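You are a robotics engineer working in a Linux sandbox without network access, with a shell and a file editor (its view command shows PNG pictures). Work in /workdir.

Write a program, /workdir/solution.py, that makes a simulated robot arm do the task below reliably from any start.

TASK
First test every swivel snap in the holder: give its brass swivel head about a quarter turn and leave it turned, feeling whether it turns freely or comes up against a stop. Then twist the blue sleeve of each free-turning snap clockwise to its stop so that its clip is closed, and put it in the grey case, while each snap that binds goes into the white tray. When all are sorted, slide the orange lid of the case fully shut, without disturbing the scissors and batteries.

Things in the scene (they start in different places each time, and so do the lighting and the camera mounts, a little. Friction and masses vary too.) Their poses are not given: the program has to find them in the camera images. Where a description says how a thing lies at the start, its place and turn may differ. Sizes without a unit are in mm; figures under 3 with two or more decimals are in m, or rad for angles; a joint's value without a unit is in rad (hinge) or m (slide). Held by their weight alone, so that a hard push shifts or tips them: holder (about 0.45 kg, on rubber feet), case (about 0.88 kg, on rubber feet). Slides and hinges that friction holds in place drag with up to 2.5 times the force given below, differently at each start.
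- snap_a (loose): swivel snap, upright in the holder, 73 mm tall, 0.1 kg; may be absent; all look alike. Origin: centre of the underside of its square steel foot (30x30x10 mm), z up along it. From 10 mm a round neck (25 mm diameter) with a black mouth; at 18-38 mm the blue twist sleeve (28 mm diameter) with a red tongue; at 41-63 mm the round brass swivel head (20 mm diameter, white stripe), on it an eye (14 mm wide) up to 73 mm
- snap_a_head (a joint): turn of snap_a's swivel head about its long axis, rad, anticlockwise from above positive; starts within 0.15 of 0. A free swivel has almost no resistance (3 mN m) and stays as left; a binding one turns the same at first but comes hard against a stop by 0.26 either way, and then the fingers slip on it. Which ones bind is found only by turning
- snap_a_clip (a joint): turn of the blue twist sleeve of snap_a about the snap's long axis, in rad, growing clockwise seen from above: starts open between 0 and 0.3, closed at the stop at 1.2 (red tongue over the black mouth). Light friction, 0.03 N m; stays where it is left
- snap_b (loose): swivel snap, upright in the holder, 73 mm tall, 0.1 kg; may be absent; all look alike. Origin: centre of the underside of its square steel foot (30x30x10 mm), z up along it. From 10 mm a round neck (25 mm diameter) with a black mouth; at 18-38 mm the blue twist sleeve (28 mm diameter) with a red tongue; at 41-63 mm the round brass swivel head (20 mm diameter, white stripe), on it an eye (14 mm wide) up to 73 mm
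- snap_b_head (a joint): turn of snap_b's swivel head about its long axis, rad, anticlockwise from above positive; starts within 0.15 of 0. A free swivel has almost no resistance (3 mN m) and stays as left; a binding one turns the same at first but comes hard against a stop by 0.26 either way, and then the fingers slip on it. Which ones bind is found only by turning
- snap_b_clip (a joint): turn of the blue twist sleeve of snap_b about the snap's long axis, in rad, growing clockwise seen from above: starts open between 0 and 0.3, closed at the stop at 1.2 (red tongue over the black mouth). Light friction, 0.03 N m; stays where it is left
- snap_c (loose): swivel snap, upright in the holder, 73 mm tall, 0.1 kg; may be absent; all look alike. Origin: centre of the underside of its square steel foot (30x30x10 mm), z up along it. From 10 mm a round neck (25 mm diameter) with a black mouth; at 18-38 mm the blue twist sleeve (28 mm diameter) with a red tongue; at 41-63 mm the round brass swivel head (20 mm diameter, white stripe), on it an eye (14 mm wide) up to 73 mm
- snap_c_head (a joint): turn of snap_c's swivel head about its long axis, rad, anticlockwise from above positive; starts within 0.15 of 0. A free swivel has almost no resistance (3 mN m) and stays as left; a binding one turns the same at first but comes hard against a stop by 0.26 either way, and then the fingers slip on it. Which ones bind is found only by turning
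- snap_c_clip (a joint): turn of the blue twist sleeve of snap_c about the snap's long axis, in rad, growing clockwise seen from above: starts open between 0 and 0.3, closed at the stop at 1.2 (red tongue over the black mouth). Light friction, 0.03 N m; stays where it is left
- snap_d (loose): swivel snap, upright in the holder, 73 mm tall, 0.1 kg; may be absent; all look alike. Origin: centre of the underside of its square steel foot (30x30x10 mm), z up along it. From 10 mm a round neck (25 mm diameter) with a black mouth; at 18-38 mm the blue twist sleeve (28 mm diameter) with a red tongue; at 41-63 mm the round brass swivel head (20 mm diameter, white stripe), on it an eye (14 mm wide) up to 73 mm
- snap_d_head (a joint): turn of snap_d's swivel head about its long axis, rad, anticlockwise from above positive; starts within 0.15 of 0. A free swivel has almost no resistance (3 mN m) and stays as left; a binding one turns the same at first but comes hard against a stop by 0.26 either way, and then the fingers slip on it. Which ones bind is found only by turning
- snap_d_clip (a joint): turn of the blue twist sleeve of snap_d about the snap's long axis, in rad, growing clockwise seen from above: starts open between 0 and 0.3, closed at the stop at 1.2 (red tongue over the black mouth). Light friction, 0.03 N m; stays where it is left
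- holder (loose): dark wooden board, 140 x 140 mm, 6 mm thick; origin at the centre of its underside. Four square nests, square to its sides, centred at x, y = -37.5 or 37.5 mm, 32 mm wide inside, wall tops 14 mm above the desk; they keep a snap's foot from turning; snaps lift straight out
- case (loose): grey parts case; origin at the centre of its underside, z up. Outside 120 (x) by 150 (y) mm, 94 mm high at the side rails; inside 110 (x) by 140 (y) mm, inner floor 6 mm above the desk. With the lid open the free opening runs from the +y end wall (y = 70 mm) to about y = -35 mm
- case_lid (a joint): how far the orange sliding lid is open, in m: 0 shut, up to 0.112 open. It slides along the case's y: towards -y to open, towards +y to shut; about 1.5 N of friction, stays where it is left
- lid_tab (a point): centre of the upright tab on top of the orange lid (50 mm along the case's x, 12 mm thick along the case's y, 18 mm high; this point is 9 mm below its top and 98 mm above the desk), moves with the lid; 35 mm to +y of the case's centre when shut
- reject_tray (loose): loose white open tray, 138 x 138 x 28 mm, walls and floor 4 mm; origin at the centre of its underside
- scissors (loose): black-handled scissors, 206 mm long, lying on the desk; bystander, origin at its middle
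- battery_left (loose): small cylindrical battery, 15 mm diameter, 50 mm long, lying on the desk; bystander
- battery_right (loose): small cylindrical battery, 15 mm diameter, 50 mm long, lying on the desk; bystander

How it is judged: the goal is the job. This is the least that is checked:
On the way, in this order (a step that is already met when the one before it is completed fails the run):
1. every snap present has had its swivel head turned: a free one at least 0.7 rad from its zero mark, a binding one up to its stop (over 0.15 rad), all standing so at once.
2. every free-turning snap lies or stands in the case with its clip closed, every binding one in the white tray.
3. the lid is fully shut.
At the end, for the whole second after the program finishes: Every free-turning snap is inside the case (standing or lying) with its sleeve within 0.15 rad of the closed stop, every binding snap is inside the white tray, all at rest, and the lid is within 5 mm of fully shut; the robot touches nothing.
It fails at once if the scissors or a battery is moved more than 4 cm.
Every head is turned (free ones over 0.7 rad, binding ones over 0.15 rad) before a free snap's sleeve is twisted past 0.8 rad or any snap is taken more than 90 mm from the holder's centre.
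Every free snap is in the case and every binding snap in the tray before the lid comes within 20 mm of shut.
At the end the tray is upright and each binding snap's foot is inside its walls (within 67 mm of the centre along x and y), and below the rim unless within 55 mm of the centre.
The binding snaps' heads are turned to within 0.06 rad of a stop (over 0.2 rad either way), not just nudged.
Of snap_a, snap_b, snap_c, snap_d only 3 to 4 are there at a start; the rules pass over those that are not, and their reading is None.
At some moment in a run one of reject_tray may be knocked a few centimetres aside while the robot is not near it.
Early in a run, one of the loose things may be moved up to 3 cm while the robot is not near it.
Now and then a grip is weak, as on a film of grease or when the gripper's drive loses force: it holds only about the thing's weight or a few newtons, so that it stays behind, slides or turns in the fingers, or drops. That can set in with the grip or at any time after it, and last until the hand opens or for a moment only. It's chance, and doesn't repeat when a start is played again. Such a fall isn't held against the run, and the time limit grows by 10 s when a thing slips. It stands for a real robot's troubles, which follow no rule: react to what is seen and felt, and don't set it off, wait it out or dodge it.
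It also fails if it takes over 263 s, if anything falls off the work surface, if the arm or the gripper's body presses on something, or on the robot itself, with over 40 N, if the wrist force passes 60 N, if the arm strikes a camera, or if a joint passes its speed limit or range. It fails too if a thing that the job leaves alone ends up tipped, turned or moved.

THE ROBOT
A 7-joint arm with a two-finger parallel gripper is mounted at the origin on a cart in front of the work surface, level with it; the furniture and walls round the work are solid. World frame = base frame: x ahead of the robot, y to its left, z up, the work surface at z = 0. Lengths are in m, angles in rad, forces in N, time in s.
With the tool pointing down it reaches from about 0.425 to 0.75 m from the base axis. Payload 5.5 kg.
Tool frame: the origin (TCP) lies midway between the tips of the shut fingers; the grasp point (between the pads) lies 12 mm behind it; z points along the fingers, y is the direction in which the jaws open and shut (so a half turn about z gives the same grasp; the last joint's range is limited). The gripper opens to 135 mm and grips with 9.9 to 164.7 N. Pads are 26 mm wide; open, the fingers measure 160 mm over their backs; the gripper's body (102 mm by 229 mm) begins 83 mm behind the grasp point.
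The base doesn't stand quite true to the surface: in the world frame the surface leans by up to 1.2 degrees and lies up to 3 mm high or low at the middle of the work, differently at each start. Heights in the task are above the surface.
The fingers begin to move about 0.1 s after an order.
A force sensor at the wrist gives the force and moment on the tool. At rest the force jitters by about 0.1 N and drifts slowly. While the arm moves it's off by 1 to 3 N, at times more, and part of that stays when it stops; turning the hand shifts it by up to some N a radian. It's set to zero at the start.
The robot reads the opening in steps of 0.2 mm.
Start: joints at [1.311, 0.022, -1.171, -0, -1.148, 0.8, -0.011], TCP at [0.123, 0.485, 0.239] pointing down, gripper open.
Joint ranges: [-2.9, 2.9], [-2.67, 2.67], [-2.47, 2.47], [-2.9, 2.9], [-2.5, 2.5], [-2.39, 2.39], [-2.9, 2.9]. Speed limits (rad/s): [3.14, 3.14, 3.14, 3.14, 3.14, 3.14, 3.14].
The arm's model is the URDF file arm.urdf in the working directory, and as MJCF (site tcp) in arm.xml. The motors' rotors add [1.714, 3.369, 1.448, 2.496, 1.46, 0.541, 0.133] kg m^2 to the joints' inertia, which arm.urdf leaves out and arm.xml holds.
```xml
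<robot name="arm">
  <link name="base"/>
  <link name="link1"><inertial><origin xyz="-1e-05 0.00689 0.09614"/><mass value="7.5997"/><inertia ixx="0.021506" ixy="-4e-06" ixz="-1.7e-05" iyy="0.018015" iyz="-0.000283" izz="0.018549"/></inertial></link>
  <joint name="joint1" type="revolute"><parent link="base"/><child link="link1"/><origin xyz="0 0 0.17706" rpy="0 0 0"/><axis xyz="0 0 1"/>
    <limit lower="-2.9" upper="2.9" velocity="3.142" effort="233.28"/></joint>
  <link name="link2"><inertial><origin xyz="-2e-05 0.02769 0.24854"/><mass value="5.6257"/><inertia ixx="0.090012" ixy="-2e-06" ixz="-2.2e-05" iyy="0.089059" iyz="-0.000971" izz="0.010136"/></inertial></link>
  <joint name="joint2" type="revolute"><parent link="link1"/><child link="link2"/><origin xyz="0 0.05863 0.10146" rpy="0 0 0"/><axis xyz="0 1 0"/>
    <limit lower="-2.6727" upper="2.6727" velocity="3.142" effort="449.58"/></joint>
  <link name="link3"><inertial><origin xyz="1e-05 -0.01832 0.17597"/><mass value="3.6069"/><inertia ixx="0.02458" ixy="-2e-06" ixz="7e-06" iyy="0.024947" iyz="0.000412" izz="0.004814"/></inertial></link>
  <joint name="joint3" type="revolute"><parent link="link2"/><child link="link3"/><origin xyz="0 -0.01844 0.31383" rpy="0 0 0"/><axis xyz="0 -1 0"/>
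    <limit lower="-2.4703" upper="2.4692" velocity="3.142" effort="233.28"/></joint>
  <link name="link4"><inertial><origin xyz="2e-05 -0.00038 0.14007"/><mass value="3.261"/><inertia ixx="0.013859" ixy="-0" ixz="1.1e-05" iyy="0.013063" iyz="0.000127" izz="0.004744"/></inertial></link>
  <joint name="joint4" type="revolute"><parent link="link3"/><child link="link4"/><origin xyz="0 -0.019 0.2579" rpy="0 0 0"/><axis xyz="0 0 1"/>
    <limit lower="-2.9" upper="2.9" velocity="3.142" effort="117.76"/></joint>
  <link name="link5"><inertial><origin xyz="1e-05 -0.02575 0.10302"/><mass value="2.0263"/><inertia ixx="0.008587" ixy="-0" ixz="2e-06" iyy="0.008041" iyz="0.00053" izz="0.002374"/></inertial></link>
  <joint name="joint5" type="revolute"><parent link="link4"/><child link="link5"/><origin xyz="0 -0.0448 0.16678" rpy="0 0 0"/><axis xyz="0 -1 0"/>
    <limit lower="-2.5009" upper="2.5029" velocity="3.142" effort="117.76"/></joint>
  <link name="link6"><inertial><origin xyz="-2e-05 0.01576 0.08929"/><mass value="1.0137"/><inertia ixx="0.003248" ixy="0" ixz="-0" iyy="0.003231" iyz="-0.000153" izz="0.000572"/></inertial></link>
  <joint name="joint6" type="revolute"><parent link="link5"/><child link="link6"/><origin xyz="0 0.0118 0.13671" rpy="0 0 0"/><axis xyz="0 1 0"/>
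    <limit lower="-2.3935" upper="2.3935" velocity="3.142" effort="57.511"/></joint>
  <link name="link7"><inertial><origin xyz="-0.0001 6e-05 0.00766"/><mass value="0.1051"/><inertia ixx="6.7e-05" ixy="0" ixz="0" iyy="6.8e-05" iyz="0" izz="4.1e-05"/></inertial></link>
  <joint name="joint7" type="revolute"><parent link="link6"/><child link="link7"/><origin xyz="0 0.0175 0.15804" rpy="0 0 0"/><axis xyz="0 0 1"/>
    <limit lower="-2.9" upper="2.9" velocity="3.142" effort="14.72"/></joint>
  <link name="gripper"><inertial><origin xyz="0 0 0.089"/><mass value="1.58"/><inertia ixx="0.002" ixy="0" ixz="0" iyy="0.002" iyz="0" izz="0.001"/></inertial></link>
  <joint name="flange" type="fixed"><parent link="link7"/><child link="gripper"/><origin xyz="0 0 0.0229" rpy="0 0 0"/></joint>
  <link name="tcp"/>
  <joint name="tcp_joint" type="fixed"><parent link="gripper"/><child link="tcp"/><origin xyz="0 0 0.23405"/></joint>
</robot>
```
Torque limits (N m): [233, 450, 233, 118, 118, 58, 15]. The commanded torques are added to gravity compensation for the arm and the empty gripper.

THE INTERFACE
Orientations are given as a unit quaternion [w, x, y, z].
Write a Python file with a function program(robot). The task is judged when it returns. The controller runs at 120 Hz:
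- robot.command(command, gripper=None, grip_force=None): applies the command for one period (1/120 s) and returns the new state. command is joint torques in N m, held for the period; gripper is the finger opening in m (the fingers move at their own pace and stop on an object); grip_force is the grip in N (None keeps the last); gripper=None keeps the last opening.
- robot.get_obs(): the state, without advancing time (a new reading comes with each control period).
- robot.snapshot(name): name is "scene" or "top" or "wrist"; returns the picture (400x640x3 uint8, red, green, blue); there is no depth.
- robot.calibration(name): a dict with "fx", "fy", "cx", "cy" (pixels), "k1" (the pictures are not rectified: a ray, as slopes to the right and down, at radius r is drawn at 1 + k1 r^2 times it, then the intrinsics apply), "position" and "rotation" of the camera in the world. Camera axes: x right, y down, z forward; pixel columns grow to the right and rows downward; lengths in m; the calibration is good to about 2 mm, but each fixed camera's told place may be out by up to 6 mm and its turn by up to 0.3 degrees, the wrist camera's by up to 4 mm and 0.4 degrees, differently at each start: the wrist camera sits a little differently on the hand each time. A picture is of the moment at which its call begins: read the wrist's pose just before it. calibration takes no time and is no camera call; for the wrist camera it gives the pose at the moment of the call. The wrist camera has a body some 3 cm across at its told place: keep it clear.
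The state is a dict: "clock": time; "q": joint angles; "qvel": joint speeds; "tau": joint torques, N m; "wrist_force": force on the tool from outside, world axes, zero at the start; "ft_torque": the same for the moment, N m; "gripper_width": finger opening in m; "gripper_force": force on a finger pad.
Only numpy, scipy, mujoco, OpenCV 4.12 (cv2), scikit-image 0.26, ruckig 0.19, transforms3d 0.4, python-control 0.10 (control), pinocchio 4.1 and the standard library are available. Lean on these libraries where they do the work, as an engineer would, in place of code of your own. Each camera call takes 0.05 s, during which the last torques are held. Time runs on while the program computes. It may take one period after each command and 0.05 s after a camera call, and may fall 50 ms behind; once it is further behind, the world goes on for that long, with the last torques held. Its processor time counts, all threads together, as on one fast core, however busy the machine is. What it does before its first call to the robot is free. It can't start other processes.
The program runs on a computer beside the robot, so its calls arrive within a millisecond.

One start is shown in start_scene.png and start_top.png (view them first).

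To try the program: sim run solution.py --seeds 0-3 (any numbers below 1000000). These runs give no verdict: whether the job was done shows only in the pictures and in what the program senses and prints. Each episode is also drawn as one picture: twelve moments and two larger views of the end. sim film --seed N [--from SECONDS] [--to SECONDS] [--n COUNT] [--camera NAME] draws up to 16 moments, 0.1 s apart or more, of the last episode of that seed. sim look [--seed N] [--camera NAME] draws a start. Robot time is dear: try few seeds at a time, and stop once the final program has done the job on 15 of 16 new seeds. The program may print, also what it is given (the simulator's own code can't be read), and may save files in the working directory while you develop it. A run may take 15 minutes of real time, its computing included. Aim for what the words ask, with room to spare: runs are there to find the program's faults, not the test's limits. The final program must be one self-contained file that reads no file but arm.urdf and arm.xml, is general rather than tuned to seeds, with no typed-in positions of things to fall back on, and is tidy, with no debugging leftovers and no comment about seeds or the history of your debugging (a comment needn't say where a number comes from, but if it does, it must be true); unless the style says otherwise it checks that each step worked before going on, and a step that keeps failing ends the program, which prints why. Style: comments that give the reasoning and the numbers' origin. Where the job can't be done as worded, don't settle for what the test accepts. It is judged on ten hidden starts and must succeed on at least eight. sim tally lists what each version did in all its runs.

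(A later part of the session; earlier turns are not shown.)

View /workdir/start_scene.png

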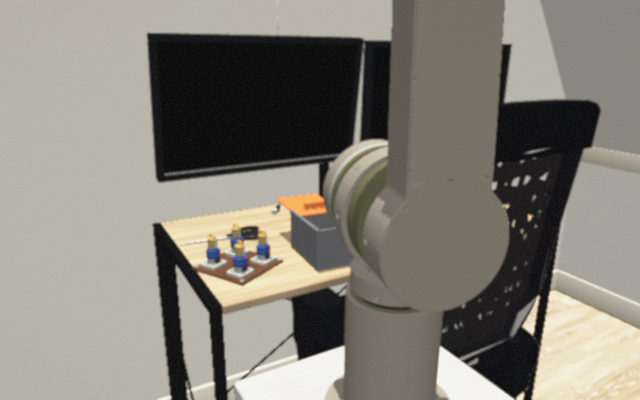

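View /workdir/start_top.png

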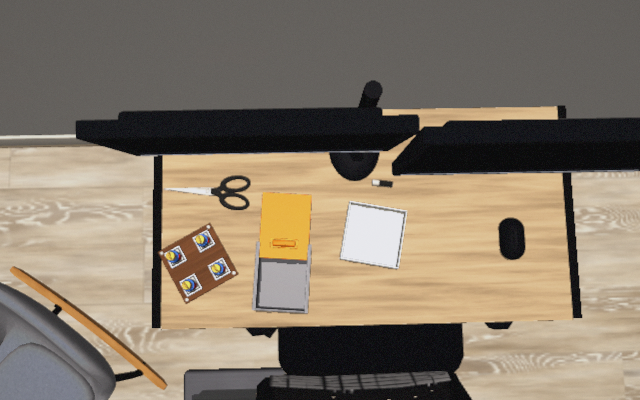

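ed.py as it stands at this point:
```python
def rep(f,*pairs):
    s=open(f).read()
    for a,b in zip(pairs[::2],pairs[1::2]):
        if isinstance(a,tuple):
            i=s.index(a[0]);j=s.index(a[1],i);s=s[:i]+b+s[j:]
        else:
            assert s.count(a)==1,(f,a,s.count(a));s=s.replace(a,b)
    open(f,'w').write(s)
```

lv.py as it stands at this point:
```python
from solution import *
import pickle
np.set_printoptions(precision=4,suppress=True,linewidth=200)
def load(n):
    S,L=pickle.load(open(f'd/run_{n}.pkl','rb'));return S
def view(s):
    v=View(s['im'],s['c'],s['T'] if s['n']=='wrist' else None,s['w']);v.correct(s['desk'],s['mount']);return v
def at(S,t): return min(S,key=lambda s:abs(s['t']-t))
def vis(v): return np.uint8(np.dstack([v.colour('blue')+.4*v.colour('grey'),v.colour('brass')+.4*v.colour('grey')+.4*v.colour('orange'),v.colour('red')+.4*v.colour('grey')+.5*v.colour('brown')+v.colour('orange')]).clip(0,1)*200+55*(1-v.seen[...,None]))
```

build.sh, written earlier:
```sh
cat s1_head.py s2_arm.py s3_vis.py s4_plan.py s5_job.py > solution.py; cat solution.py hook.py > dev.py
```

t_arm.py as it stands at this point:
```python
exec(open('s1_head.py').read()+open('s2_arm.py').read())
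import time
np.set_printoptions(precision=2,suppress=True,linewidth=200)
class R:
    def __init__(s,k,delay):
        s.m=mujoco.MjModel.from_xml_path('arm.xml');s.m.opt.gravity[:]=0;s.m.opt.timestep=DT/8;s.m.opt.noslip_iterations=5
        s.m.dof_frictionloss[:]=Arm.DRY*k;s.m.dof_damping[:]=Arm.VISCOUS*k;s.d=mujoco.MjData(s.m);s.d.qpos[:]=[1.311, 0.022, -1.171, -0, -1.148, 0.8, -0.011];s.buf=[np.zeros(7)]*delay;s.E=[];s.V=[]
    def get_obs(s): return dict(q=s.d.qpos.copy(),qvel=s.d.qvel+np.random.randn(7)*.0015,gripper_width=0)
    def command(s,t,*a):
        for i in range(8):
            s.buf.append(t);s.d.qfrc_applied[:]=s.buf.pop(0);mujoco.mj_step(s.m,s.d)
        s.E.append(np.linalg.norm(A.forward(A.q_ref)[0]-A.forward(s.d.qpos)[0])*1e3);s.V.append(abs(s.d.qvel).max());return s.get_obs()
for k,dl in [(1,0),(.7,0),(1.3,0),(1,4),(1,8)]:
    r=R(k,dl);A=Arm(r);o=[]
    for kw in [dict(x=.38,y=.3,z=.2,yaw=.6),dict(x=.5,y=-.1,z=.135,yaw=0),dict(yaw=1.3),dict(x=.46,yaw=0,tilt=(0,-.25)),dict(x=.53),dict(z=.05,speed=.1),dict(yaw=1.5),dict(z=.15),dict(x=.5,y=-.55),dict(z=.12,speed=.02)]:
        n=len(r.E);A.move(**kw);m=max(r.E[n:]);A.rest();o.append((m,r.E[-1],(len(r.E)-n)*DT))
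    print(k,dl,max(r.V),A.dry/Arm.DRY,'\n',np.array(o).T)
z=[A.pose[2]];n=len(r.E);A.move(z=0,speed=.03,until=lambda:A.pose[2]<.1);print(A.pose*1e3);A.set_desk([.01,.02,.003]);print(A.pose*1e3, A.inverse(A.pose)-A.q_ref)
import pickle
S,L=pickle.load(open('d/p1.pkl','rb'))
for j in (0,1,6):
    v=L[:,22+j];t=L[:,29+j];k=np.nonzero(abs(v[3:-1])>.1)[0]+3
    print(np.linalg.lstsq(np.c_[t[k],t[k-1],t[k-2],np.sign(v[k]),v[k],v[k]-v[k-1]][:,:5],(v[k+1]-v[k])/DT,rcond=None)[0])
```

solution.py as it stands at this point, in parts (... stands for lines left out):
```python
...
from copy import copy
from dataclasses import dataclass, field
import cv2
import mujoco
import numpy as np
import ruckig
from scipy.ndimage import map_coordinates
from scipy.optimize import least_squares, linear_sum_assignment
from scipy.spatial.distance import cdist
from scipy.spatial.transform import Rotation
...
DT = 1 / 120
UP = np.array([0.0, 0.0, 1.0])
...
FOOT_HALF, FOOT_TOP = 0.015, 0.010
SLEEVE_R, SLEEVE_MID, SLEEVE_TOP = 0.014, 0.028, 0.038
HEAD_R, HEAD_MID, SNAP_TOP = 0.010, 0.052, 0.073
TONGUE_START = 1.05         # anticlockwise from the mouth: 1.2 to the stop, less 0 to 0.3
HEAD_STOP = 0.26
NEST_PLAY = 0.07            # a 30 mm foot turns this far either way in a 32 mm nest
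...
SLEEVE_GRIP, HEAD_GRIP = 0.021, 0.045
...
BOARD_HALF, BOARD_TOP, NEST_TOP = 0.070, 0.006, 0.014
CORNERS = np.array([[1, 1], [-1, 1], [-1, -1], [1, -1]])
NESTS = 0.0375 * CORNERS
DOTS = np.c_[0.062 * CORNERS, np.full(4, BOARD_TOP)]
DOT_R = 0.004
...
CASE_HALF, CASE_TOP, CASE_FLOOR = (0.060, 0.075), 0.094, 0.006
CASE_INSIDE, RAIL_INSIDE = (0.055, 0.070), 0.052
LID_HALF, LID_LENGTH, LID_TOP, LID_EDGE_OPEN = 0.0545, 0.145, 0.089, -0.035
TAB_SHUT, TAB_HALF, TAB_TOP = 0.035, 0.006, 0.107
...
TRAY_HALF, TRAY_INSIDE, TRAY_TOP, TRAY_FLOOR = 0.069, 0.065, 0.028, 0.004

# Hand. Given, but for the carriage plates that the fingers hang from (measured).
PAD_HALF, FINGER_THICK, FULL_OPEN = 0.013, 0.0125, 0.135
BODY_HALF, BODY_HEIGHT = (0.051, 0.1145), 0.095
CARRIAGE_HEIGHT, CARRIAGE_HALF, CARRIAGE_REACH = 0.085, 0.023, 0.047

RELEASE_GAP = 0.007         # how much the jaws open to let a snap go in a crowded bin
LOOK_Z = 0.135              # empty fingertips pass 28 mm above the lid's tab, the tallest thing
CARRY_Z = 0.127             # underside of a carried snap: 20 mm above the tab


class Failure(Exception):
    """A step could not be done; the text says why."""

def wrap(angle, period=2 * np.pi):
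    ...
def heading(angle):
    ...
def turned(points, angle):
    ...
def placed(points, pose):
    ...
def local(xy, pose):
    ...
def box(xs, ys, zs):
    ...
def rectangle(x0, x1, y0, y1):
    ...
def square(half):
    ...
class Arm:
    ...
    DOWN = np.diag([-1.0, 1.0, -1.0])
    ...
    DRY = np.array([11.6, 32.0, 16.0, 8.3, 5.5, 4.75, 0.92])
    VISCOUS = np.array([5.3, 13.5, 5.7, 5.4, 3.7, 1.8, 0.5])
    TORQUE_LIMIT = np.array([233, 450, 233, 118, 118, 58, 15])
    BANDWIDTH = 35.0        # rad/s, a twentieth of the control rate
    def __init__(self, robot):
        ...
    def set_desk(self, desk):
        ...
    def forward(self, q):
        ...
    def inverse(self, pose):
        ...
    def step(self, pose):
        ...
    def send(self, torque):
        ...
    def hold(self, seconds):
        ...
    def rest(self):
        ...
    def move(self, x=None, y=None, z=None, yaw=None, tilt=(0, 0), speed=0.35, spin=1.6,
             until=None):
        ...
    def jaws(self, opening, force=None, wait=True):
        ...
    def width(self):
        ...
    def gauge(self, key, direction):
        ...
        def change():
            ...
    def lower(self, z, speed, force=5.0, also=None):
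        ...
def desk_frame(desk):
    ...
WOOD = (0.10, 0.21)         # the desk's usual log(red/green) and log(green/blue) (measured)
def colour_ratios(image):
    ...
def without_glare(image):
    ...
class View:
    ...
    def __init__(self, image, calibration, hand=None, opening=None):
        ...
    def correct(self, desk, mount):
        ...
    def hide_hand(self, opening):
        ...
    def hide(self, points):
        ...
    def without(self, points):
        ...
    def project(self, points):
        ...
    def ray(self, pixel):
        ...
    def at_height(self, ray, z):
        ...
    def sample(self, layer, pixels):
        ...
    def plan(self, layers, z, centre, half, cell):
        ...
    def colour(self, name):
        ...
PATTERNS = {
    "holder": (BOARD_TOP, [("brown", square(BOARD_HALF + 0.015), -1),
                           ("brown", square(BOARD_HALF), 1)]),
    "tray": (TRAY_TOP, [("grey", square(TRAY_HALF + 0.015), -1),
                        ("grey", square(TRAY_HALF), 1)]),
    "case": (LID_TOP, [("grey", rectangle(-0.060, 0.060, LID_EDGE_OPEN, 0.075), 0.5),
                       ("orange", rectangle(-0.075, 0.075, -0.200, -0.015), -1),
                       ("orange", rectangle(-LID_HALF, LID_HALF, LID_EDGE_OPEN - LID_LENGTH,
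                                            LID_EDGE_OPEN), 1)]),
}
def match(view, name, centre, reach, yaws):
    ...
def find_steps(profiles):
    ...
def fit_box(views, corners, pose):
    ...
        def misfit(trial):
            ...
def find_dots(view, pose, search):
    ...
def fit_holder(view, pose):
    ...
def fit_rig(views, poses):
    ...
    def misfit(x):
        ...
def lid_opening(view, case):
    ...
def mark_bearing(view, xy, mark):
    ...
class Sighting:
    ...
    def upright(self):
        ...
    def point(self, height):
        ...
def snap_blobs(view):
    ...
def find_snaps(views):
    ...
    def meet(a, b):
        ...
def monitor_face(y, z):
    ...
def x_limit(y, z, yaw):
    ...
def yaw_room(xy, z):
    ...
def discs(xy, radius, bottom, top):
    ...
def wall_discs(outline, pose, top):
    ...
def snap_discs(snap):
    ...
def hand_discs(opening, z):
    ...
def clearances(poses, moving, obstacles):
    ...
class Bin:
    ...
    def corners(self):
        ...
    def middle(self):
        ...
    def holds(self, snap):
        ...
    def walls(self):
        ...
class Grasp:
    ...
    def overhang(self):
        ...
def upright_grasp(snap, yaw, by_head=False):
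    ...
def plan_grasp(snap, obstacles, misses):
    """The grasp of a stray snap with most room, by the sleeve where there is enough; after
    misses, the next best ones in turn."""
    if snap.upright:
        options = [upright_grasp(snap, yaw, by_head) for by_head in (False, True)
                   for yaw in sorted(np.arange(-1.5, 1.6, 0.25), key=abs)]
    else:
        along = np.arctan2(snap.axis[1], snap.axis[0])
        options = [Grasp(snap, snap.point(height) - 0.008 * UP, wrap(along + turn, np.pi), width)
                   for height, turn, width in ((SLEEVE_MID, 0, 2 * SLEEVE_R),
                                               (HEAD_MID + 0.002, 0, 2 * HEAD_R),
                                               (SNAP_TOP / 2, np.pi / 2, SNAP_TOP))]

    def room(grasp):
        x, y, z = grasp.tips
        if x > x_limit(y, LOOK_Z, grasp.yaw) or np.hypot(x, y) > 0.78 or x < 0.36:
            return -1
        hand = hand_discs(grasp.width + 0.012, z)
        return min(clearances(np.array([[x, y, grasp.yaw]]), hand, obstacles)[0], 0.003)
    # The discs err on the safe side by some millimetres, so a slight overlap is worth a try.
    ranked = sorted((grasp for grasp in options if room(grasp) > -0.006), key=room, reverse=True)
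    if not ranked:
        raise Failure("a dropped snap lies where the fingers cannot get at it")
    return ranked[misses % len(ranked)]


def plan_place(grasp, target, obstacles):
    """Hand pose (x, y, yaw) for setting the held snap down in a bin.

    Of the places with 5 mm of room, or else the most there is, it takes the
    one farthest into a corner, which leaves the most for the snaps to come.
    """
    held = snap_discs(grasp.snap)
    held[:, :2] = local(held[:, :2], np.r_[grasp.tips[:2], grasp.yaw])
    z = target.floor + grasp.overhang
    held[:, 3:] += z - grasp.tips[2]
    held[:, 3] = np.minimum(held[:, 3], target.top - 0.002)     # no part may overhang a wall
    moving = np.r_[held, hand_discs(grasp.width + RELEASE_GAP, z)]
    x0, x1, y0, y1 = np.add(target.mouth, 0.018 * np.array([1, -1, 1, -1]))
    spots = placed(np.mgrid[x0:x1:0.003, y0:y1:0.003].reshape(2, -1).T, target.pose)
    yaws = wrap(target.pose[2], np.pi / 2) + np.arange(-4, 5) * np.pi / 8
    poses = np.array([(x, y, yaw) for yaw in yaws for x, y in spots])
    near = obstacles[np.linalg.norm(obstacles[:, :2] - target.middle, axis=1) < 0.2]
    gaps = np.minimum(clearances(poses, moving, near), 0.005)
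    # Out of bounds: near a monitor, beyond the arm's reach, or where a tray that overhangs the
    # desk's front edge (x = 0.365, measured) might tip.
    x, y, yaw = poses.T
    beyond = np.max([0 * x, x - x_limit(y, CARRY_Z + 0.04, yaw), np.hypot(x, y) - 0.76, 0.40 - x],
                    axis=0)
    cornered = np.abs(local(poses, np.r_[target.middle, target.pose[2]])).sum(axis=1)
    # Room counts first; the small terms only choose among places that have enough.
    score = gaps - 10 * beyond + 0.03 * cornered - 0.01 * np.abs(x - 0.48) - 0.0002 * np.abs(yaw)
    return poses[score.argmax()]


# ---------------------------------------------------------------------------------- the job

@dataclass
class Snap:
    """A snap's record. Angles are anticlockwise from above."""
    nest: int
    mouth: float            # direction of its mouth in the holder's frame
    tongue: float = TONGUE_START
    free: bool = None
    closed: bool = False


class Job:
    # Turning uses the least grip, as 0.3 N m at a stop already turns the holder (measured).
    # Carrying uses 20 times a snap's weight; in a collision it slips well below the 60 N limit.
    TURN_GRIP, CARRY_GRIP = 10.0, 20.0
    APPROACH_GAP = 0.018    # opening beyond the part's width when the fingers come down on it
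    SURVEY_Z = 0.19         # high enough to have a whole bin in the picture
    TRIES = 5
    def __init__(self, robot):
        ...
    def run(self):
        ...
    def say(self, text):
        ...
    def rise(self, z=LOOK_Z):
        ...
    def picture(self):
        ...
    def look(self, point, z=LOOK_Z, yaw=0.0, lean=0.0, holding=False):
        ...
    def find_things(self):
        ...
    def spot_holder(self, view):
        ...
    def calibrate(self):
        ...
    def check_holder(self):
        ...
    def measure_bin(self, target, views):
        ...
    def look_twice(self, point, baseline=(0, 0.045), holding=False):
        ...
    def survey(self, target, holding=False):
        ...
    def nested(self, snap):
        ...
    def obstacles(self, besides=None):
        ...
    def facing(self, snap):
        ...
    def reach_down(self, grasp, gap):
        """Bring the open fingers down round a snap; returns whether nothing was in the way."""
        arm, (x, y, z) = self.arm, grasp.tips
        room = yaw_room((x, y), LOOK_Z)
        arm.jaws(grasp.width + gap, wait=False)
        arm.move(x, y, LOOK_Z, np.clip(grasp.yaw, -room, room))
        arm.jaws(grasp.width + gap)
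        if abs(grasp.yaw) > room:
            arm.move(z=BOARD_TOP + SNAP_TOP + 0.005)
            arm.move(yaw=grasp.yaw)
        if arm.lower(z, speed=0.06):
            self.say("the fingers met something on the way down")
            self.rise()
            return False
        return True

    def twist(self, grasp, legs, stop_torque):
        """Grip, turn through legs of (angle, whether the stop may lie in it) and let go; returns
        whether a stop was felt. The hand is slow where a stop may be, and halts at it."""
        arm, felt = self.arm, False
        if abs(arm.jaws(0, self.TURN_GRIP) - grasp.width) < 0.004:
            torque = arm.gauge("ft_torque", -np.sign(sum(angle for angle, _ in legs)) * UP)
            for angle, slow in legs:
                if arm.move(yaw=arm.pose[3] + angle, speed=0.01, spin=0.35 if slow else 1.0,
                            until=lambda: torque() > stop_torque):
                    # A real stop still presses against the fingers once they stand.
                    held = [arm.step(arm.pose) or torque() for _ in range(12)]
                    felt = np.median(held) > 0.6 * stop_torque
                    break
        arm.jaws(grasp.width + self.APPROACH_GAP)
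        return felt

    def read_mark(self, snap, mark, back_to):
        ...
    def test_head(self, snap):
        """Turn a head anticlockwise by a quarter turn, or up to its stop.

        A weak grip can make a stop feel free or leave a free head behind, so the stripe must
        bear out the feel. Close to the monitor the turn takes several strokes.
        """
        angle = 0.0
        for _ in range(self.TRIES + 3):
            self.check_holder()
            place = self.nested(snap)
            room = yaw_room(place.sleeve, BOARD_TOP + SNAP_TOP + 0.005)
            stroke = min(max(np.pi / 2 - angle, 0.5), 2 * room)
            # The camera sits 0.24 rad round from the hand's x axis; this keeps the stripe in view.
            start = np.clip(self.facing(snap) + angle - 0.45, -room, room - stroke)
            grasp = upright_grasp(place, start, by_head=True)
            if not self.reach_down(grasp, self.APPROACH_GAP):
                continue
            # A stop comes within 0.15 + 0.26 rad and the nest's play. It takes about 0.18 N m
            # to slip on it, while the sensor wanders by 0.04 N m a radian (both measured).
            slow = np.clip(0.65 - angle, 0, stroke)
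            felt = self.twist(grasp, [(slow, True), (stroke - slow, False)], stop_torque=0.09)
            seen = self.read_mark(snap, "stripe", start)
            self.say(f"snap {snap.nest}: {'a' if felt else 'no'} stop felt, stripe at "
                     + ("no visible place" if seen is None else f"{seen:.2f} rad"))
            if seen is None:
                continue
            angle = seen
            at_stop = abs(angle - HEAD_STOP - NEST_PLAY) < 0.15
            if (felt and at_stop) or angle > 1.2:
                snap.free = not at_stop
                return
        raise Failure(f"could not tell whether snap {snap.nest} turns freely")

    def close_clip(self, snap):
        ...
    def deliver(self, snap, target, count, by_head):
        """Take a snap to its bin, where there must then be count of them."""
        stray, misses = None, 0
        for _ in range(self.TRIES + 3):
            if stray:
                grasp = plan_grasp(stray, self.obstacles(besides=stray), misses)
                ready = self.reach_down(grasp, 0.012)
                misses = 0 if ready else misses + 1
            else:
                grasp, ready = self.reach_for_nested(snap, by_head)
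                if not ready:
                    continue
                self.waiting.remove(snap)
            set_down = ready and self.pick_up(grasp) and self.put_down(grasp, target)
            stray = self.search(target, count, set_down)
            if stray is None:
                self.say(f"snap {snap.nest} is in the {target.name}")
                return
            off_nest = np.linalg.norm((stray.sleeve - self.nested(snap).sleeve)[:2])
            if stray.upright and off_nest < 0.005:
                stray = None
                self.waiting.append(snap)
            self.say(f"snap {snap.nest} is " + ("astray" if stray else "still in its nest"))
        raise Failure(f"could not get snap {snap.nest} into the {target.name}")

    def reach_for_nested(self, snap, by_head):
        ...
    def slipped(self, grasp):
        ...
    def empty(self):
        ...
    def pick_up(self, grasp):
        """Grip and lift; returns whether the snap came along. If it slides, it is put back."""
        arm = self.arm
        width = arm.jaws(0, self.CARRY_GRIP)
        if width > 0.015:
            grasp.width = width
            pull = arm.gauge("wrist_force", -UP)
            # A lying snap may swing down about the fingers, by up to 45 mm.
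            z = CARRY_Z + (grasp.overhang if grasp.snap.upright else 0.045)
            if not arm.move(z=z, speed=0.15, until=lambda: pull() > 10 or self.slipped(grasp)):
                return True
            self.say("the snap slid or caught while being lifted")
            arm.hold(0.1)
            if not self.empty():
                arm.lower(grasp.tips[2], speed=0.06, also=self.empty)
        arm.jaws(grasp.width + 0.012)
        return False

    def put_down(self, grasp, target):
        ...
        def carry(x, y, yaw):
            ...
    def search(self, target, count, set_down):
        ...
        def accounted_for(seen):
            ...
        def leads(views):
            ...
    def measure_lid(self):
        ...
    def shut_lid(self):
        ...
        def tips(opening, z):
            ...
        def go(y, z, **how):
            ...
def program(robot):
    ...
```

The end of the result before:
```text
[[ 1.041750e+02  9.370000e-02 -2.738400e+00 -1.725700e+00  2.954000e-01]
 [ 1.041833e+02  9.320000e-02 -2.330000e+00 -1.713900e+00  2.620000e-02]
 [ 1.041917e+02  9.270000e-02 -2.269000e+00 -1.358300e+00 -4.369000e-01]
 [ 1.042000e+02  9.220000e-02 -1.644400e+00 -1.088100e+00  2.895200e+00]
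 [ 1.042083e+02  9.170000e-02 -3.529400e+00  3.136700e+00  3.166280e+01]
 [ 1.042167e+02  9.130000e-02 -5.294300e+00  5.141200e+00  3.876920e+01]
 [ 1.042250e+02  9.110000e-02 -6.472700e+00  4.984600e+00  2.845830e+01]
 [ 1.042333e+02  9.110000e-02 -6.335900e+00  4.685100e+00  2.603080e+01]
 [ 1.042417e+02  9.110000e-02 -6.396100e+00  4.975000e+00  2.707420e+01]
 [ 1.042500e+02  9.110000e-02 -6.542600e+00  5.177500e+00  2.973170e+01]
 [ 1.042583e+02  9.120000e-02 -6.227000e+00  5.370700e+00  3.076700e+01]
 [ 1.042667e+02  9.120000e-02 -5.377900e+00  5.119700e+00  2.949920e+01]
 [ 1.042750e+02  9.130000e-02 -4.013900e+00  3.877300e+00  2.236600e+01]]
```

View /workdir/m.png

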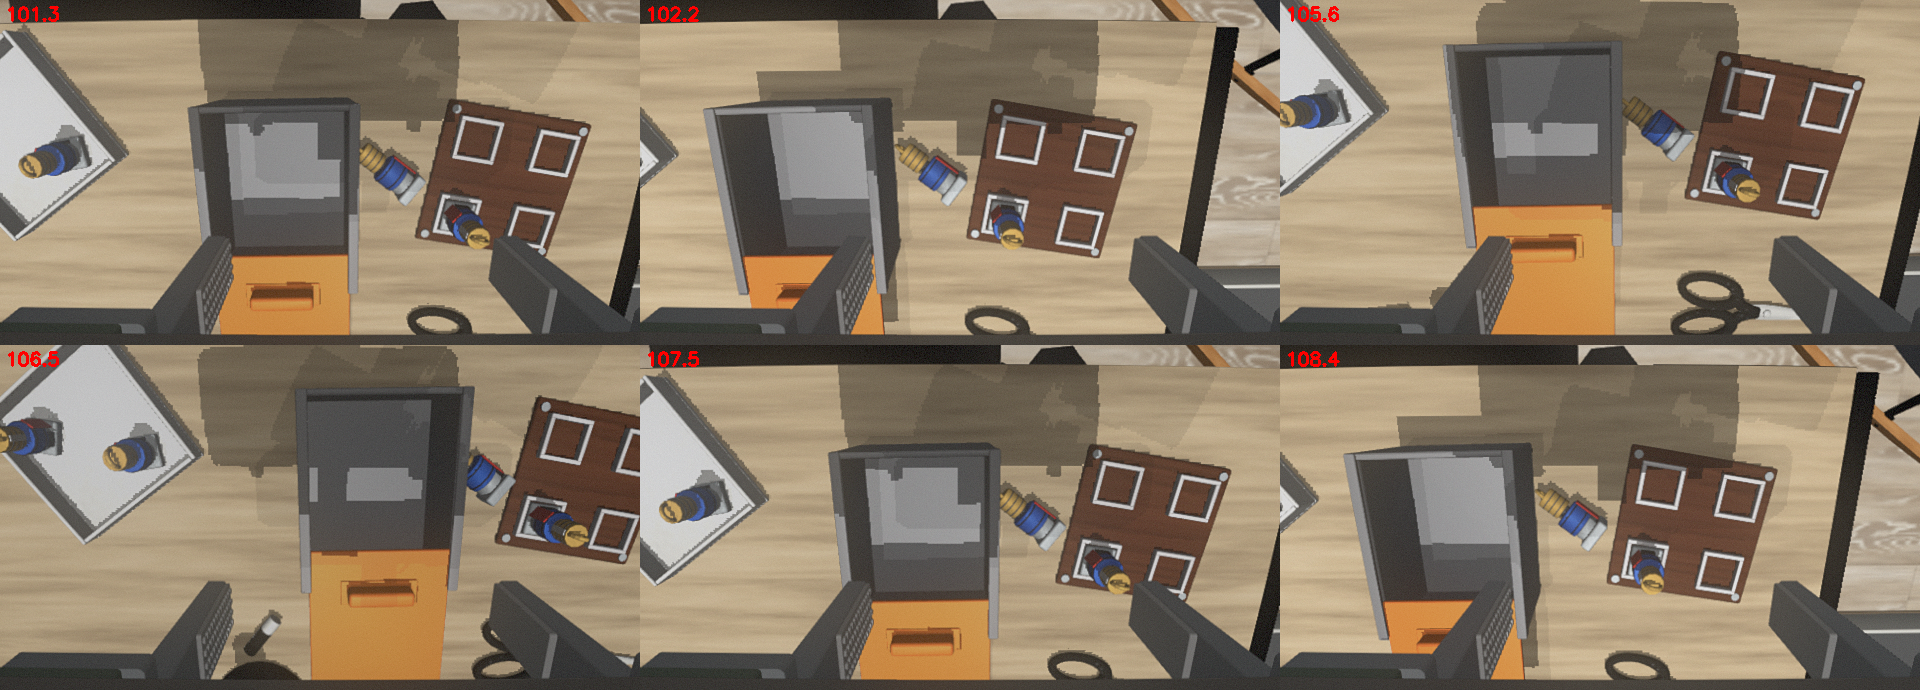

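```bash
cd /workdir; python3 - <<'E'
from ed import rep
rep('s4_plan.py',
("        options = [Grasp(snap, snap.point(height) - 0.008","    def room"),'''        # Across the sleeve, across the head, or end to end. The shallower depth is for where
        # the gripper's body has to clear the lid's tab.
        options = [Grasp(snap, snap.point(height) - depth * UP, wrap(along + turn, np.pi), width)
                   for height, turn, width in ((SLEEVE_MID, 0, 2 * SLEEVE_R),
                                               (HEAD_MID + 0.002, 0, 2 * HEAD_R),
                                               (SNAP_TOP / 2, np.pi / 2, SNAP_TOP))
                   for depth in (0.008, 0.0045)]

''',"> -0.006)","> -0.003)",
"hand_discs(grasp.width + 0.012, z)","hand_discs(grasp.width + STRAY_GAP, z)")
rep('s1_head.py',"RELEASE_GAP = 0.007         # how much the jaws open to let a snap go in a crowded bin\n",
'''# The jaws' opening beyond a snap's width: at a nest, whose neighbours are 75 mm away; at a
# dropped snap, which is seen to about 2 mm; and for letting go in a crowded bin.
NEST_GAP, STRAY_GAP, RELEASE_GAP = 0.018, 0.012, 0.007
''')
s=open('s5_job.py').read()
s=s.replace("    APPROACH_GAP = 0.018    # opening beyond the part's width when the fingers come down on it\n","").replace("self.APPROACH_GAP","NEST_GAP").replace("reach_down(grasp, 0.012)","reach_down(grasp, STRAY_GAP)").replace("grasp.width + 0.012","grasp.width + STRAY_GAP").replace("arm.lower(z, speed=0.06)","arm.lower(z, speed=0.05)")
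open('s5_job.py','w').write(s)
E
sh build.sh; python3 - <<'E'
from lv import *
j=Job.__new__(Job);j.holder=np.array([0.5094,-0.0418,-0.1583]);j.waiting=[]
j.case = Bin("case", CASE_HALF, CASE_TOP, CASE_FLOOR, CASE_INSIDE,(-RAIL_INSIDE, RAIL_INSIDE, LID_EDGE_OPEN, CASE_INSIDE[1]),np.array([.5045,-.25,1.5895]))
j.tray = Bin("tray", (TRAY_HALF,) * 2, TRAY_TOP, TRAY_FLOOR, (TRAY_INSIDE,) * 2,(-TRAY_INSIDE, TRAY_INSIDE) * 2,np.array([.46,-.5,.6]))
print(plan_grasp(Sighting(np.array([0.4956,-0.1493,0.018]),np.array([-0.5735,-0.8192,0.])),j.obstacles(),0))
E
awk 'length>100' solution.py; cat s5_job.py
```

```text
Grasp(snap=Sighting(sleeve=array([ 0.4956, -0.1493,  0.018 ]), axis=array([-0.5735, -0.8192,  0.    ])), tips=array([ 0.4956, -0.1493,  0.0135]), yaw=np.float64(0.9600212082665394), width=0.028)
                    plan.max_acceleration, plan.max_jerk = [5] * 3 + [30] * 3, [600] * 3 + [3000] * 3
# ---------------------------------------------------------------------------------- the job

@dataclass
class Snap:
    """A snap's record. Angles are anticlockwise from above."""
    nest: int
    mouth: float            # direction of its mouth in the holder's frame
    tongue: float = TONGUE_START
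    free: bool = None
    closed: bool = False


class Job:
    # Turning uses the least grip, as 0.3 N m at a stop already turns the holder (measured).
    # Carrying uses 20 times a snap's weight; in a collision it slips well below the 60 N limit.
    TURN_GRIP, CARRY_GRIP = 10.0, 20.0
    SURVEY_Z = 0.19         # high enough to have a whole bin in the picture
    TRIES = 5

    def __init__(self, robot):
        self.robot = robot
        self.arm = Arm(robot)
        self.mount = np.zeros(6)
        position, rotation = self.arm.forward(self.arm.obs["q"])
        self.camera = rotation.T @ (robot.calibration("wrist")["position"] - position)
        self.holder = None
        self.waiting = []   # the snaps still in their nests
        self.case = Bin("case", CASE_HALF, CASE_TOP, CASE_FLOOR, CASE_INSIDE,
                        (-RAIL_INSIDE, RAIL_INSIDE, LID_EDGE_OPEN, CASE_INSIDE[1]))
        self.tray = Bin("tray", (TRAY_HALF,) * 2, TRAY_TOP, TRAY_FLOOR, (TRAY_INSIDE,) * 2,
                        (-TRAY_INSIDE, TRAY_INSIDE) * 2)

    def run(self):
        self.find_things()
        self.calibrate()
        for snap in self.waiting:
            self.test_head(snap)
        # The first look may be out of date by now, and the lid's edge bounds the case's mouth.
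        self.survey(self.case)
        edge = CASE_INSIDE[1] - self.measure_lid()
        self.case.mouth = (-RAIL_INSIDE, RAIL_INSIDE, edge, CASE_INSIDE[1])
        self.survey(self.tray)
        # The binding ones go first: should one fall into the case, it is alone there.
        free = [snap for snap in self.waiting if snap.free]
        binding = [snap for snap in self.waiting if not snap.free]
        for target, snaps in ((self.tray, binding), (self.case, free)):
            for count, snap in enumerate(snaps, 1):
                # Beside a fourth sleeve there would be no room in the case for the fingers.
                self.deliver(snap, target, count, by_head=len(free) == 4)
        self.shut_lid()

    def say(self, text):
        print(f"{self.arm.obs['clock']:6.1f} s  {text}")

    # Moving about and looking.

    def rise(self, z=LOOK_Z):
        """Go straight up. The monitor leans over the desk, so the yaw may have to shrink."""
        x, y, now, yaw = self.arm.pose[:4]
        room = yaw_room((x, y), z)
        if abs(yaw) > room:
            self.arm.move(z=max(now, min(z, BOARD_TOP + SNAP_TOP + 0.005)))
        if now < z - 1e-4:
            self.arm.move(z=z, yaw=np.clip(yaw, -room, room))

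    def picture(self):
        arm = self.arm
        arm.rest()
        hand, calibration = arm.forward(arm.obs["q"]), self.robot.calibration("wrist")
        view = View(self.robot.snapshot("wrist"), calibration, hand, arm.width)
        view.correct(arm.desk, self.mount)
        arm.rest()
        return view

    def look(self, point, z=LOOK_Z, yaw=0.0, lean=0.0, holding=False):
        """Picture a point from 0.2 rad short of overhead, which puts it in the middle of the
        part of the picture that the hand leaves free."""
        back = self.camera[0] * np.cos(lean) - self.camera[2] * np.sin(lean)
        up = -self.camera[2] * np.cos(lean) - self.camera[0] * np.sin(lean)
        ahead = back - (z + up - point[2]) * np.tan(0.2 + lean)
        x, y = point[:2] + turned([ahead, -self.camera[1]], yaw)
        x = np.clip(x, 0.42, x_limit(y, z, yaw))
        y = max(y, -np.sqrt(0.77 ** 2 - x ** 2))
        if not holding:
            self.rise()
            self.arm.jaws(FULL_OPEN, wait=False)
        self.arm.move(x, y, z, yaw, tilt=turned([0, -lean], yaw))
        while not holding and self.arm.width < FULL_OPEN - 0.02:
            self.arm.hold(0.05)
        return self.picture()

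    def find_things(self):
        """Rough poses from the top camera, searched over all of the desk within reach."""
        quarter, whole = np.arange(-0.785, 0.78, 0.087), np.arange(0, 2 * np.pi, 0.15)
        area = (0.55, -0.27), (0.16, 0.42)
        for _ in range(self.TRIES):
            self.arm.rest()
            view = View(self.robot.snapshot("top"), self.robot.calibration("top"))
            self.holder = match(view, "holder", *area, quarter)
            self.case.pose = match(view, "case", *area, whole)
            if self.holder is not None and self.case.pose is not None:
                view.hide(placed(self.case.corners, self.case.pose))
                self.tray.pose = match(view, "tray", *area, quarter)
                if self.tray.pose is not None:
                    return
        raise Failure("holder, case and tray are not all in the top picture")

    def spot_holder(self, view):
        """The search covers the top camera's error and a shift of 3 cm (given)."""
        return match(view, "holder", self.holder[:2], 0.05,
                     self.holder[2] + np.arange(-0.35, 0.36, 0.05))

    def calibrate(self):
        """Fit camera mount, desk and holder, and list the snaps."""
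        # Swing round the base first: a straight line would pass close to it.
        swing = (np.arctan2(*self.arm.pose[1::-1]) + np.arctan2(*self.holder[1::-1])) / 2
        self.arm.move(*(0.48 * heading(swing)), z=0.22, yaw=1.2)
        for _ in range(self.TRIES):
            views, poses = [], []
            for yaw, lean in ((1.2, 0), (0, 0.3), (-1.2, 0), (0, 0)):
                views.append(self.look(np.r_[self.holder[:2], 0], yaw=yaw, lean=lean))
                poses.append(self.spot_holder(views[-1]))
                if poses[-1] is not None:
                    self.holder = poses[-1]
            fit = None if any(pose is None for pose in poses) else fit_rig(views, poses)
            if fit:
                break
            self.say("the views of the holder disagree; looking again")
        else:
            raise Failure("could not measure the holder")
        self.holder, desk, self.mount = fit
        self.arm.set_desk(desk)
        for view in views:
            view.correct(desk, self.mount)
        for nest, xy in enumerate(placed(NESTS, self.holder)):
            top = np.r_[xy, BOARD_TOP + HEAD_MID + 0.01]
            brass = [view.sample(view.colour("brass"), view.project([top]))[0] for view in views]
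            if np.nanmean(brass) < 0.4:
                continue
            # Head and clip start within 0.15 rad of known angles to the mouth, and the foot is
            # square to the holder, so either mark tells which way the mouth faces.
            votes = [np.exp(1j * (bearing - offset - self.holder[2]))
                     for mark, offset in (("stripe", 0), ("tongue", TONGUE_START)) for view in views
                     if (bearing := mark_bearing(view, xy, mark)) is not None]
            if not votes:
                raise Failure(f"neither stripe nor tongue of snap {nest} shows")
            self.waiting.append(Snap(nest, np.pi / 2 * round(np.angle(sum(votes)) / (np.pi / 2))))
        if len(self.waiting) < 3:
            raise Failure(f"only {len(self.waiting)} snaps seen in the holder")
        self.say(f"snaps in nests {[snap.nest for snap in self.waiting]}")

    def check_holder(self):
        """Measure the holder again: it may have been moved, by someone else or by the fingers."""
        for lean, aside in ((0, 0), (0, 0.04), (0, -0.04), (0.2, 0), (0, 0)):
            view = self.look(np.r_[self.holder[:2] + (0, aside), 0], lean=lean)
            pose = fit_holder(view, self.holder)
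            if pose is None and (rough := self.spot_holder(view)) is not None:
                self.holder, pose = rough, fit_holder(view, rough)
            if pose is not None:
                self.holder = pose
                return
        raise Failure("lost sight of the holder")

    def measure_bin(self, target, views):
        """The bin's pose in the views, or None. It may have been knocked some centimetres."""
        if target is self.tray:             # the case is as grey as the tray
            views = [view.without(placed(self.case.corners, self.case.pose)) for view in views]
        rough = match(views[0], target.name, target.pose[:2], 0.09,
                      target.pose[2] + np.arange(-6, 7) * (0.13 if target is self.tray else 0.06))
        return None if rough is None else fit_box(views, target.corners, rough)

    def look_twice(self, point, baseline=(0, 0.045), holding=False):
        """A stereo pair. From 45 mm to either side, the case's walls hide none of its floor."""
        shifts = [np.r_[baseline, 0], -np.r_[baseline, 0]]
        shifts.sort(key=lambda shift: np.linalg.norm((point + shift - self.arm.pose[:3])[:2]))
        return [self.look(point + shift, self.SURVEY_Z, holding=holding) for shift in shifts]

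    def survey(self, target, holding=False):
        """Measure a bin and the snaps in it; returns the views."""
        aim = target.middle
        for instead in ((-0.06, 0), (0, -0.06), (0, 0.06), (0.06, 0), (0, 0)):
            # Aiming 2 cm long keeps the bin's far side clear of the fingers.
            views = self.look_twice(np.r_[aim + (0.02, 0), target.top], holding=holding)
            pose = self.measure_bin(target, views)
            if pose is None:
                aim = target.middle + instead
                continue
            target.pose = pose
            if np.linalg.norm(target.middle - aim) < 0.025:
                target.snaps = [snap for snap in find_snaps(views) if target.holds(snap)]
                return views
            aim = target.middle             # it has moved: look from right above it
        raise Failure(f"could not measure the {target.name}")

    def nested(self, snap):
        return Sighting(np.r_[placed(NESTS[snap.nest], self.holder), BOARD_TOP + SLEEVE_MID], UP)

    def obstacles(self, besides=None):
        """Discs for everything known to stand on the desk, besides one snap."""
        case = self.case.pose
        lid = np.mgrid[-0.045:0.046:0.015, -0.170:-0.044:0.0125].reshape(2, -1).T
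        tab = np.c_[np.linspace(-0.02, 0.02, 7), np.full(7, LID_EDGE_OPEN - TAB_SHUT)]
        snaps = [*map(self.nested, self.waiting), *self.case.snaps, *self.tray.snaps]
        return np.concatenate([
            self.case.walls(), self.tray.walls(),
            wall_discs(rectangle(-0.058, 0.058, -0.073, 0.073), case, CASE_TOP),
            discs(placed(lid, case), 0.010, 0, LID_TOP),
            discs(placed(tab, case), 0.008, 0, TAB_TOP),
            discs(placed(NESTS, self.holder), 0.022, 0, NEST_TOP),
            *(snap_discs(snap) for snap in snaps if besides is None
              or np.linalg.norm(snap.sleeve - besides.sleeve) > 0.015)])

    # Turning heads and sleeves.

    def facing(self, snap):
        """The hand's yaw that puts the camera on the side of the snap's mouth."""
        return wrap(self.holder[2] + snap.mouth - np.pi)

    def reach_down(self, grasp, gap):
        """Bring the open fingers down round a snap; returns whether nothing was in the way."""
        arm, (x, y, z) = self.arm, grasp.tips
        room = yaw_room((x, y), LOOK_Z)
        arm.jaws(grasp.width + gap, wait=False)
        arm.move(x, y, LOOK_Z, np.clip(grasp.yaw, -room, room))
        arm.jaws(grasp.width + gap)
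        if abs(grasp.yaw) > room:
            arm.move(z=BOARD_TOP + SNAP_TOP + 0.005)
            arm.move(yaw=grasp.yaw)
        if arm.lower(z, speed=0.05):
            self.say("the fingers met something on the way down")
            self.rise()
            return False
        return True

    def twist(self, grasp, legs, stop_torque):
        """Grip, turn through legs of (angle, whether the stop may lie in it) and let go; returns
        whether a stop was felt. The hand is slow where a stop may be, and halts at it."""
        arm, felt = self.arm, False
        if abs(arm.jaws(0, self.TURN_GRIP) - grasp.width) < 0.004:
            torque = arm.gauge("ft_torque", -np.sign(sum(angle for angle, _ in legs)) * UP)
            for angle, slow in legs:
                if arm.move(yaw=arm.pose[3] + angle, speed=0.01, spin=0.35 if slow else 1.0,
                            until=lambda: torque() > stop_torque):
                    # A real stop still presses against the fingers once they stand.
                    held = [arm.step(arm.pose) or torque() for _ in range(12)]
                    felt = np.median(held) > 0.6 * stop_torque
                    break
        arm.jaws(grasp.width + NEST_GAP)
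        return felt

    def read_mark(self, snap, mark, back_to):
        """A mark's angle from the mouth, seen between the open fingers, or None. If the mark
        has stayed behind, out of sight, the hand turns back for a second look."""
        for yaw in (self.arm.pose[3], back_to):
            self.arm.move(yaw=yaw)
            bearing = mark_bearing(self.picture(), self.nested(snap).sleeve[:2], mark)
            if bearing is not None:
                return wrap(bearing - self.holder[2] - snap.mouth)
        return None

    def test_head(self, snap):
        """Turn a head anticlockwise by a quarter turn, or up to its stop.

        A weak grip can make a stop feel free or leave a free head behind, so the stripe must
        bear out the feel. Close to the monitor the turn takes several strokes.
        """
        angle = 0.0
        for _ in range(self.TRIES + 3):
            self.check_holder()
            place = self.nested(snap)
            room = yaw_room(place.sleeve, BOARD_TOP + SNAP_TOP + 0.005)
            stroke = min(max(np.pi / 2 - angle, 0.5), 2 * room)
            # The camera sits 0.24 rad round from the hand's x axis; this keeps the stripe in view.
            start = np.clip(self.facing(snap) + angle - 0.45, -room, room - stroke)
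            grasp = upright_grasp(place, start, by_head=True)
            if not self.reach_down(grasp, NEST_GAP):
                continue
            # A stop comes within 0.15 + 0.26 rad and the nest's play. It takes about 0.18 N m
            # to slip on it, while the sensor wanders by 0.04 N m a radian (both measured).
            slow = np.clip(0.65 - angle, 0, stroke)
            felt = self.twist(grasp, [(slow, True), (stroke - slow, False)], stop_torque=0.09)
            seen = self.read_mark(snap, "stripe", start)
            self.say(f"snap {snap.nest}: {'a' if felt else 'no'} stop felt, stripe at "
                     + ("no visible place" if seen is None else f"{seen:.2f} rad"))
            if seen is None:
                continue
            angle = seen
            at_stop = abs(angle - HEAD_STOP - NEST_PLAY) < 0.15
            if (felt and at_stop) or angle > 1.2:
                snap.free = not at_stop
                return
        raise Failure(f"could not tell whether snap {snap.nest} turns freely")

    def close_clip(self, snap):
        """One try at twisting a sleeve to its stop. The fingers start to either side of the
        tongue, and are left open round the sleeve."""
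        place = self.nested(snap)
        room = yaw_room(place.sleeve, BOARD_TOP + SNAP_TOP + 0.005)
        stroke = min(max(snap.tongue, 0) + 0.5, 2 * room)
        start = np.clip(self.facing(snap) + snap.tongue + 0.1, stroke - room, room)
        grasp = upright_grasp(place, start)
        if not self.reach_down(grasp, NEST_GAP):
            return
        # The sleeve drags with up to 0.075 N m (given), to which the sensor's wander adds.
        fast = np.clip(snap.tongue - 0.15, 0, stroke)
        felt = self.twist(grasp, [(-fast, False), (fast - stroke, True)], stop_torque=0.14)
        seen = self.read_mark(snap, "tongue", start)
        self.say(f"snap {snap.nest}: {'a' if felt else 'no'} stop felt, tongue at "
                 + ("no visible place" if seen is None else f"{seen:.2f} rad"))
        if seen is not None:
            # Closed, the tongue is at -NEST_PLAY, as the twist takes the foot along that far.
            snap.tongue, snap.closed = seen, seen + NEST_PLAY < (0.10 if felt else 0.05)

    # Carrying.

    def deliver(self, snap, target, count, by_head):
        """Take a snap to its bin, where there must then be count of them."""
        stray, misses = None, 0
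        for _ in range(self.TRIES + 3):
            if stray:
                grasp = plan_grasp(stray, self.obstacles(besides=stray), misses)
                ready = self.reach_down(grasp, STRAY_GAP)
                misses = 0 if ready else misses + 1
            else:
                grasp, ready = self.reach_for_nested(snap, by_head)
                if not ready:
                    continue
                self.waiting.remove(snap)
            set_down = ready and self.pick_up(grasp) and self.put_down(grasp, target)
            stray = self.search(target, count, set_down)
            if stray is None:
                self.say(f"snap {snap.nest} is in the {target.name}")
                return
            off_nest = np.linalg.norm((stray.sleeve - self.nested(snap).sleeve)[:2])
            if stray.upright and off_nest < 0.005:
                stray = None
                self.waiting.append(snap)
            self.say(f"snap {snap.nest} is " + ("astray" if stray else "still in its nest"))
        raise Failure(f"could not get snap {snap.nest} into the {target.name}")

    def reach_for_nested(self, snap, by_head):
        """Close a free snap's clip if need be, and bring the fingers round the snap; returns
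        the grasp and whether all is ready for it."""
        self.check_holder()
        place = self.nested(snap)
        room = yaw_room(place.sleeve, CARRY_Z + HEAD_GRIP)
        if snap.free and not snap.closed:
            self.close_clip(snap)
            grasp = upright_grasp(place, np.clip(self.arm.pose[3], -room, room), by_head)
            if snap.closed:
                self.arm.move(z=grasp.tips[2], yaw=grasp.yaw)
            return grasp, snap.closed
        yaw = np.clip(self.facing(snap) + snap.tongue - 0.2, -room, room)
        grasp = upright_grasp(place, yaw, by_head)
        return grasp, self.reach_down(grasp, NEST_GAP)

    def slipped(self, grasp):
        """A snap gets thinner upwards, so the fingers close when it slides down between them."""
        return self.arm.width < grasp.width - 0.003

    def empty(self):
        return self.arm.width < 0.002

    def pick_up(self, grasp):
        """Grip and lift; returns whether the snap came along. If it slides, it is put back."""
        arm = self.arm
        width = arm.jaws(0, self.CARRY_GRIP)
        if width > 0.015:
            grasp.width = width
            pull = arm.gauge("wrist_force", -UP)
            # A lying snap may swing down about the fingers, by up to 45 mm.
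            z = CARRY_Z + (grasp.overhang if grasp.snap.upright else 0.045)
            if not arm.move(z=z, speed=0.15, until=lambda: pull() > 10 or self.slipped(grasp)):
                return True
            self.say("the snap slid or caught while being lifted")
            arm.hold(0.1)
            if not self.empty():
                arm.lower(grasp.tips[2], speed=0.06, also=self.empty)
        arm.jaws(grasp.width + STRAY_GAP)
        return False

    def put_down(self, grasp, target):
        """Carry the snap to a free place in the bin and let go; returns whether it was felt to
        land on the floor, still in the fingers."""
        arm = self.arm
        # How much lower it may hang unnoticed: the length of sleeve in the fingers, or a swing.
        slack = SLEEVE_TOP - SLEEVE_GRIP if grasp.snap.upright else 0.045
        sliding = False

        def carry(x, y, yaw):
            """Returns whether the snap is still held. At 0.2 m/s a lost one does not fly far."""
            nonlocal slack, sliding
            if not sliding and arm.move(x, y, yaw=yaw, speed=0.2,
                                        until=lambda: self.slipped(grasp)):
                # Sliding from the sleeve to the eye lowers the snap by up to 52 mm.
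                self.say("the snap has slid or fallen from the fingers")
                slack, sliding = SNAP_TOP - SLEEVE_GRIP, True
                arm.move(z=arm.pose[2] + 0.035, until=self.empty)
            if sliding and not self.empty():
                arm.move(x, y, yaw=yaw, speed=0.2, until=self.empty)
            return not self.empty()

        for last_try in (False, True):
            if target is self.tray and not last_try:
                # The tray may have been knocked since it was surveyed. This spot puts it in
                # the picture, ahead of the fingers.
                x, y = target.middle + (0.03, 0.02)
                if not carry(min(x, x_limit(y, self.SURVEY_Z, 0)), y, 0):
                    return False
                pose = self.measure_bin(target, [self.picture()])
                moved = pose is None or np.abs(placed(target.corners, pose)
                                               - placed(target.corners, target.pose)).max() > 0.004
                if moved:
                    self.say("the tray seems to have moved")
                    self.survey(target, holding=True)
            arm.rest()
            if not carry(*plan_place(grasp, target, self.obstacles())):
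                return False
            floor = target.floor + grasp.overhang
            blocked = arm.lower(floor + slack + 0.003, speed=0.07, also=self.empty)
            # 8 mm past the floor cover the errors of its height and of a stray's shape.
            landed = not blocked and arm.lower(floor - 0.008, speed=0.02, force=3, also=self.empty)
            if not blocked or last_try or self.empty():
                break
            self.say("the snap met something on the way down")
            arm.move(z=self.SURVEY_Z, speed=0.15)
            self.survey(target, holding=True)
        landed = landed and not self.slipped(grasp) and abs(arm.pose[2] - floor) < 0.004
        arm.jaws(arm.width + RELEASE_GAP)
        return landed

    def search(self, target, count, set_down):
        """Find the snap that left the fingers; None if it is in its bin, which then has count.

        Otherwise it is the one that is neither waiting in a nest nor sorted. A snap that was felt
        to be set down is only looked for around its bin.
        """
        def accounted_for(seen):
            head = seen.point(HEAD_MID)
            return target.holds(seen) or self.tray.holds(seen) or any(
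                np.linalg.norm(head - self.nested(snap).point(HEAD_MID)) < 0.014
                for snap in self.waiting)

        def leads(views):
            """Places of heads that show in a view but belong to no known snap."""
            known = [*map(self.nested, self.waiting), *self.case.snaps, *self.tray.snaps]
            for view in views:
                for ray, _, _ in snap_blobs(view):
                    if all(np.linalg.norm(np.cross(snap.point(HEAD_MID) - view.position, ray))
                           > 0.012 for snap in known):
                        yield view.at_height(ray, 0.035)

        holder, tray = self.holder[:2], self.tray.pose[:2]
        places = [None, self.arm.pose[:2].copy(), self.case.middle, holder, tray,
                  *((0.62, y) for y in np.linspace(holder[1], tray[1], 3)), None]
        followed = []
        for place in [None, None] if set_down else places:
            if place is None:
                views = self.survey(target)
                if len(target.snaps) >= count:
                    return None
            else:
                views = self.look_twice(np.r_[place, 0.035])
            for lead in leads(views):
                if any(np.linalg.norm(lead - old) < 0.03 for old in followed):
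                    continue
                followed.append(lead)
                # Beside a wall of the case, only a baseline along that wall shows it twice.
                for baseline in ((0, 0.045), (0.04, 0)):
                    for seen in find_snaps(self.look_twice(lead, baseline)):
                        if not accounted_for(seen):
                            return seen
                        if target.holds(seen) and all(np.linalg.norm(seen.sleeve - old.sleeve)
                                                      > 0.022 for old in target.snaps):
                            target.snaps.append(seen)       # it was hidden in the survey
                    if len(target.snaps) >= count:
                        return None
        if set_down:
            self.say(f"the snap was felt to land in the {target.name}, but does not show there")
            return None
        raise Failure("a dropped snap is nowhere to be seen")

    # The lid.

    def measure_lid(self):
        for aside in (0, 0.02, -0.02):
            view = self.look(np.r_[self.case.middle + (0, aside), CASE_TOP], self.SURVEY_Z)
            pose = fit_box([view], self.case.corners, self.case.pose)
            opening = None if pose is None else lid_opening(view, pose)
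            if opening is not None:
                self.case.pose = pose
                return opening
        raise Failure("could not see the lid's edge")

    def shut_lid(self):
        """Push the tab from behind with the fingers' edges, which needs no grip.

        The hand leans 0.2 rad towards the robot to keep the wrist away from the monitors. The
        case slides at little more than the lid's drag (4.3 N measured against up to 3.75 N), so
        the fingers sink as they push: rubbing down the tab, they press the case on to the desk.
        """
        arm, lean = self.arm, 0.2
        high, low = LID_TOP + 0.010, LID_TOP + 0.0035

        def tips(opening, z):
            """The fingertips' y in the case when the fingers touch the tab's rounded top edge."""
            lead = PAD_HALF / np.cos(lean) + (TAB_TOP - 0.003 - z) * np.tan(lean)
            return TAB_SHUT - opening - TAB_HALF - lead

        def go(y, z, **how):
            return arm.move(*placed([0, y], self.case.pose), z, yaw,
                            tilt=turned([0, -lean], yaw), **how)

        for _ in range(self.TRIES):
            opening = self.measure_lid()
            self.say(f"the lid is {1000 * opening:.1f} mm open")
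            if opening < 0.002:             # a shut lid reads about 1 mm (measured)
                return
            yaw = wrap(self.case.pose[2] - np.pi / 2)
            behind = tips(opening, high) - 0.008
            arm.jaws(0.010, wait=False)
            go(behind, LOOK_Z)
            arm.jaws(0.010)
            push = arm.gauge("wrist_force", UP)
            if not go(behind, high, speed=0.04, until=lambda: push() > 5):
                drag = arm.gauge("wrist_force", np.r_[heading(yaw), 0])
                # The push ends 3 mm past the stop, as arm and case give a little, or on force.
                go(tips(-0.003, low), low, speed=0.03, until=lambda: drag() > 6.5)
                go(local(arm.pose, self.case.pose)[1] - 0.006, arm.pose[2])
            go(local(arm.pose, self.case.pose)[1], LOOK_Z)
        raise Failure("the lid does not shut")


def program(robot):
    job = Job(robot)
    try:
        job.run()
        job.say("done")
    except Failure as failure:
        job.say(f"giving up: {failure}")
    job.arm.rest()
```

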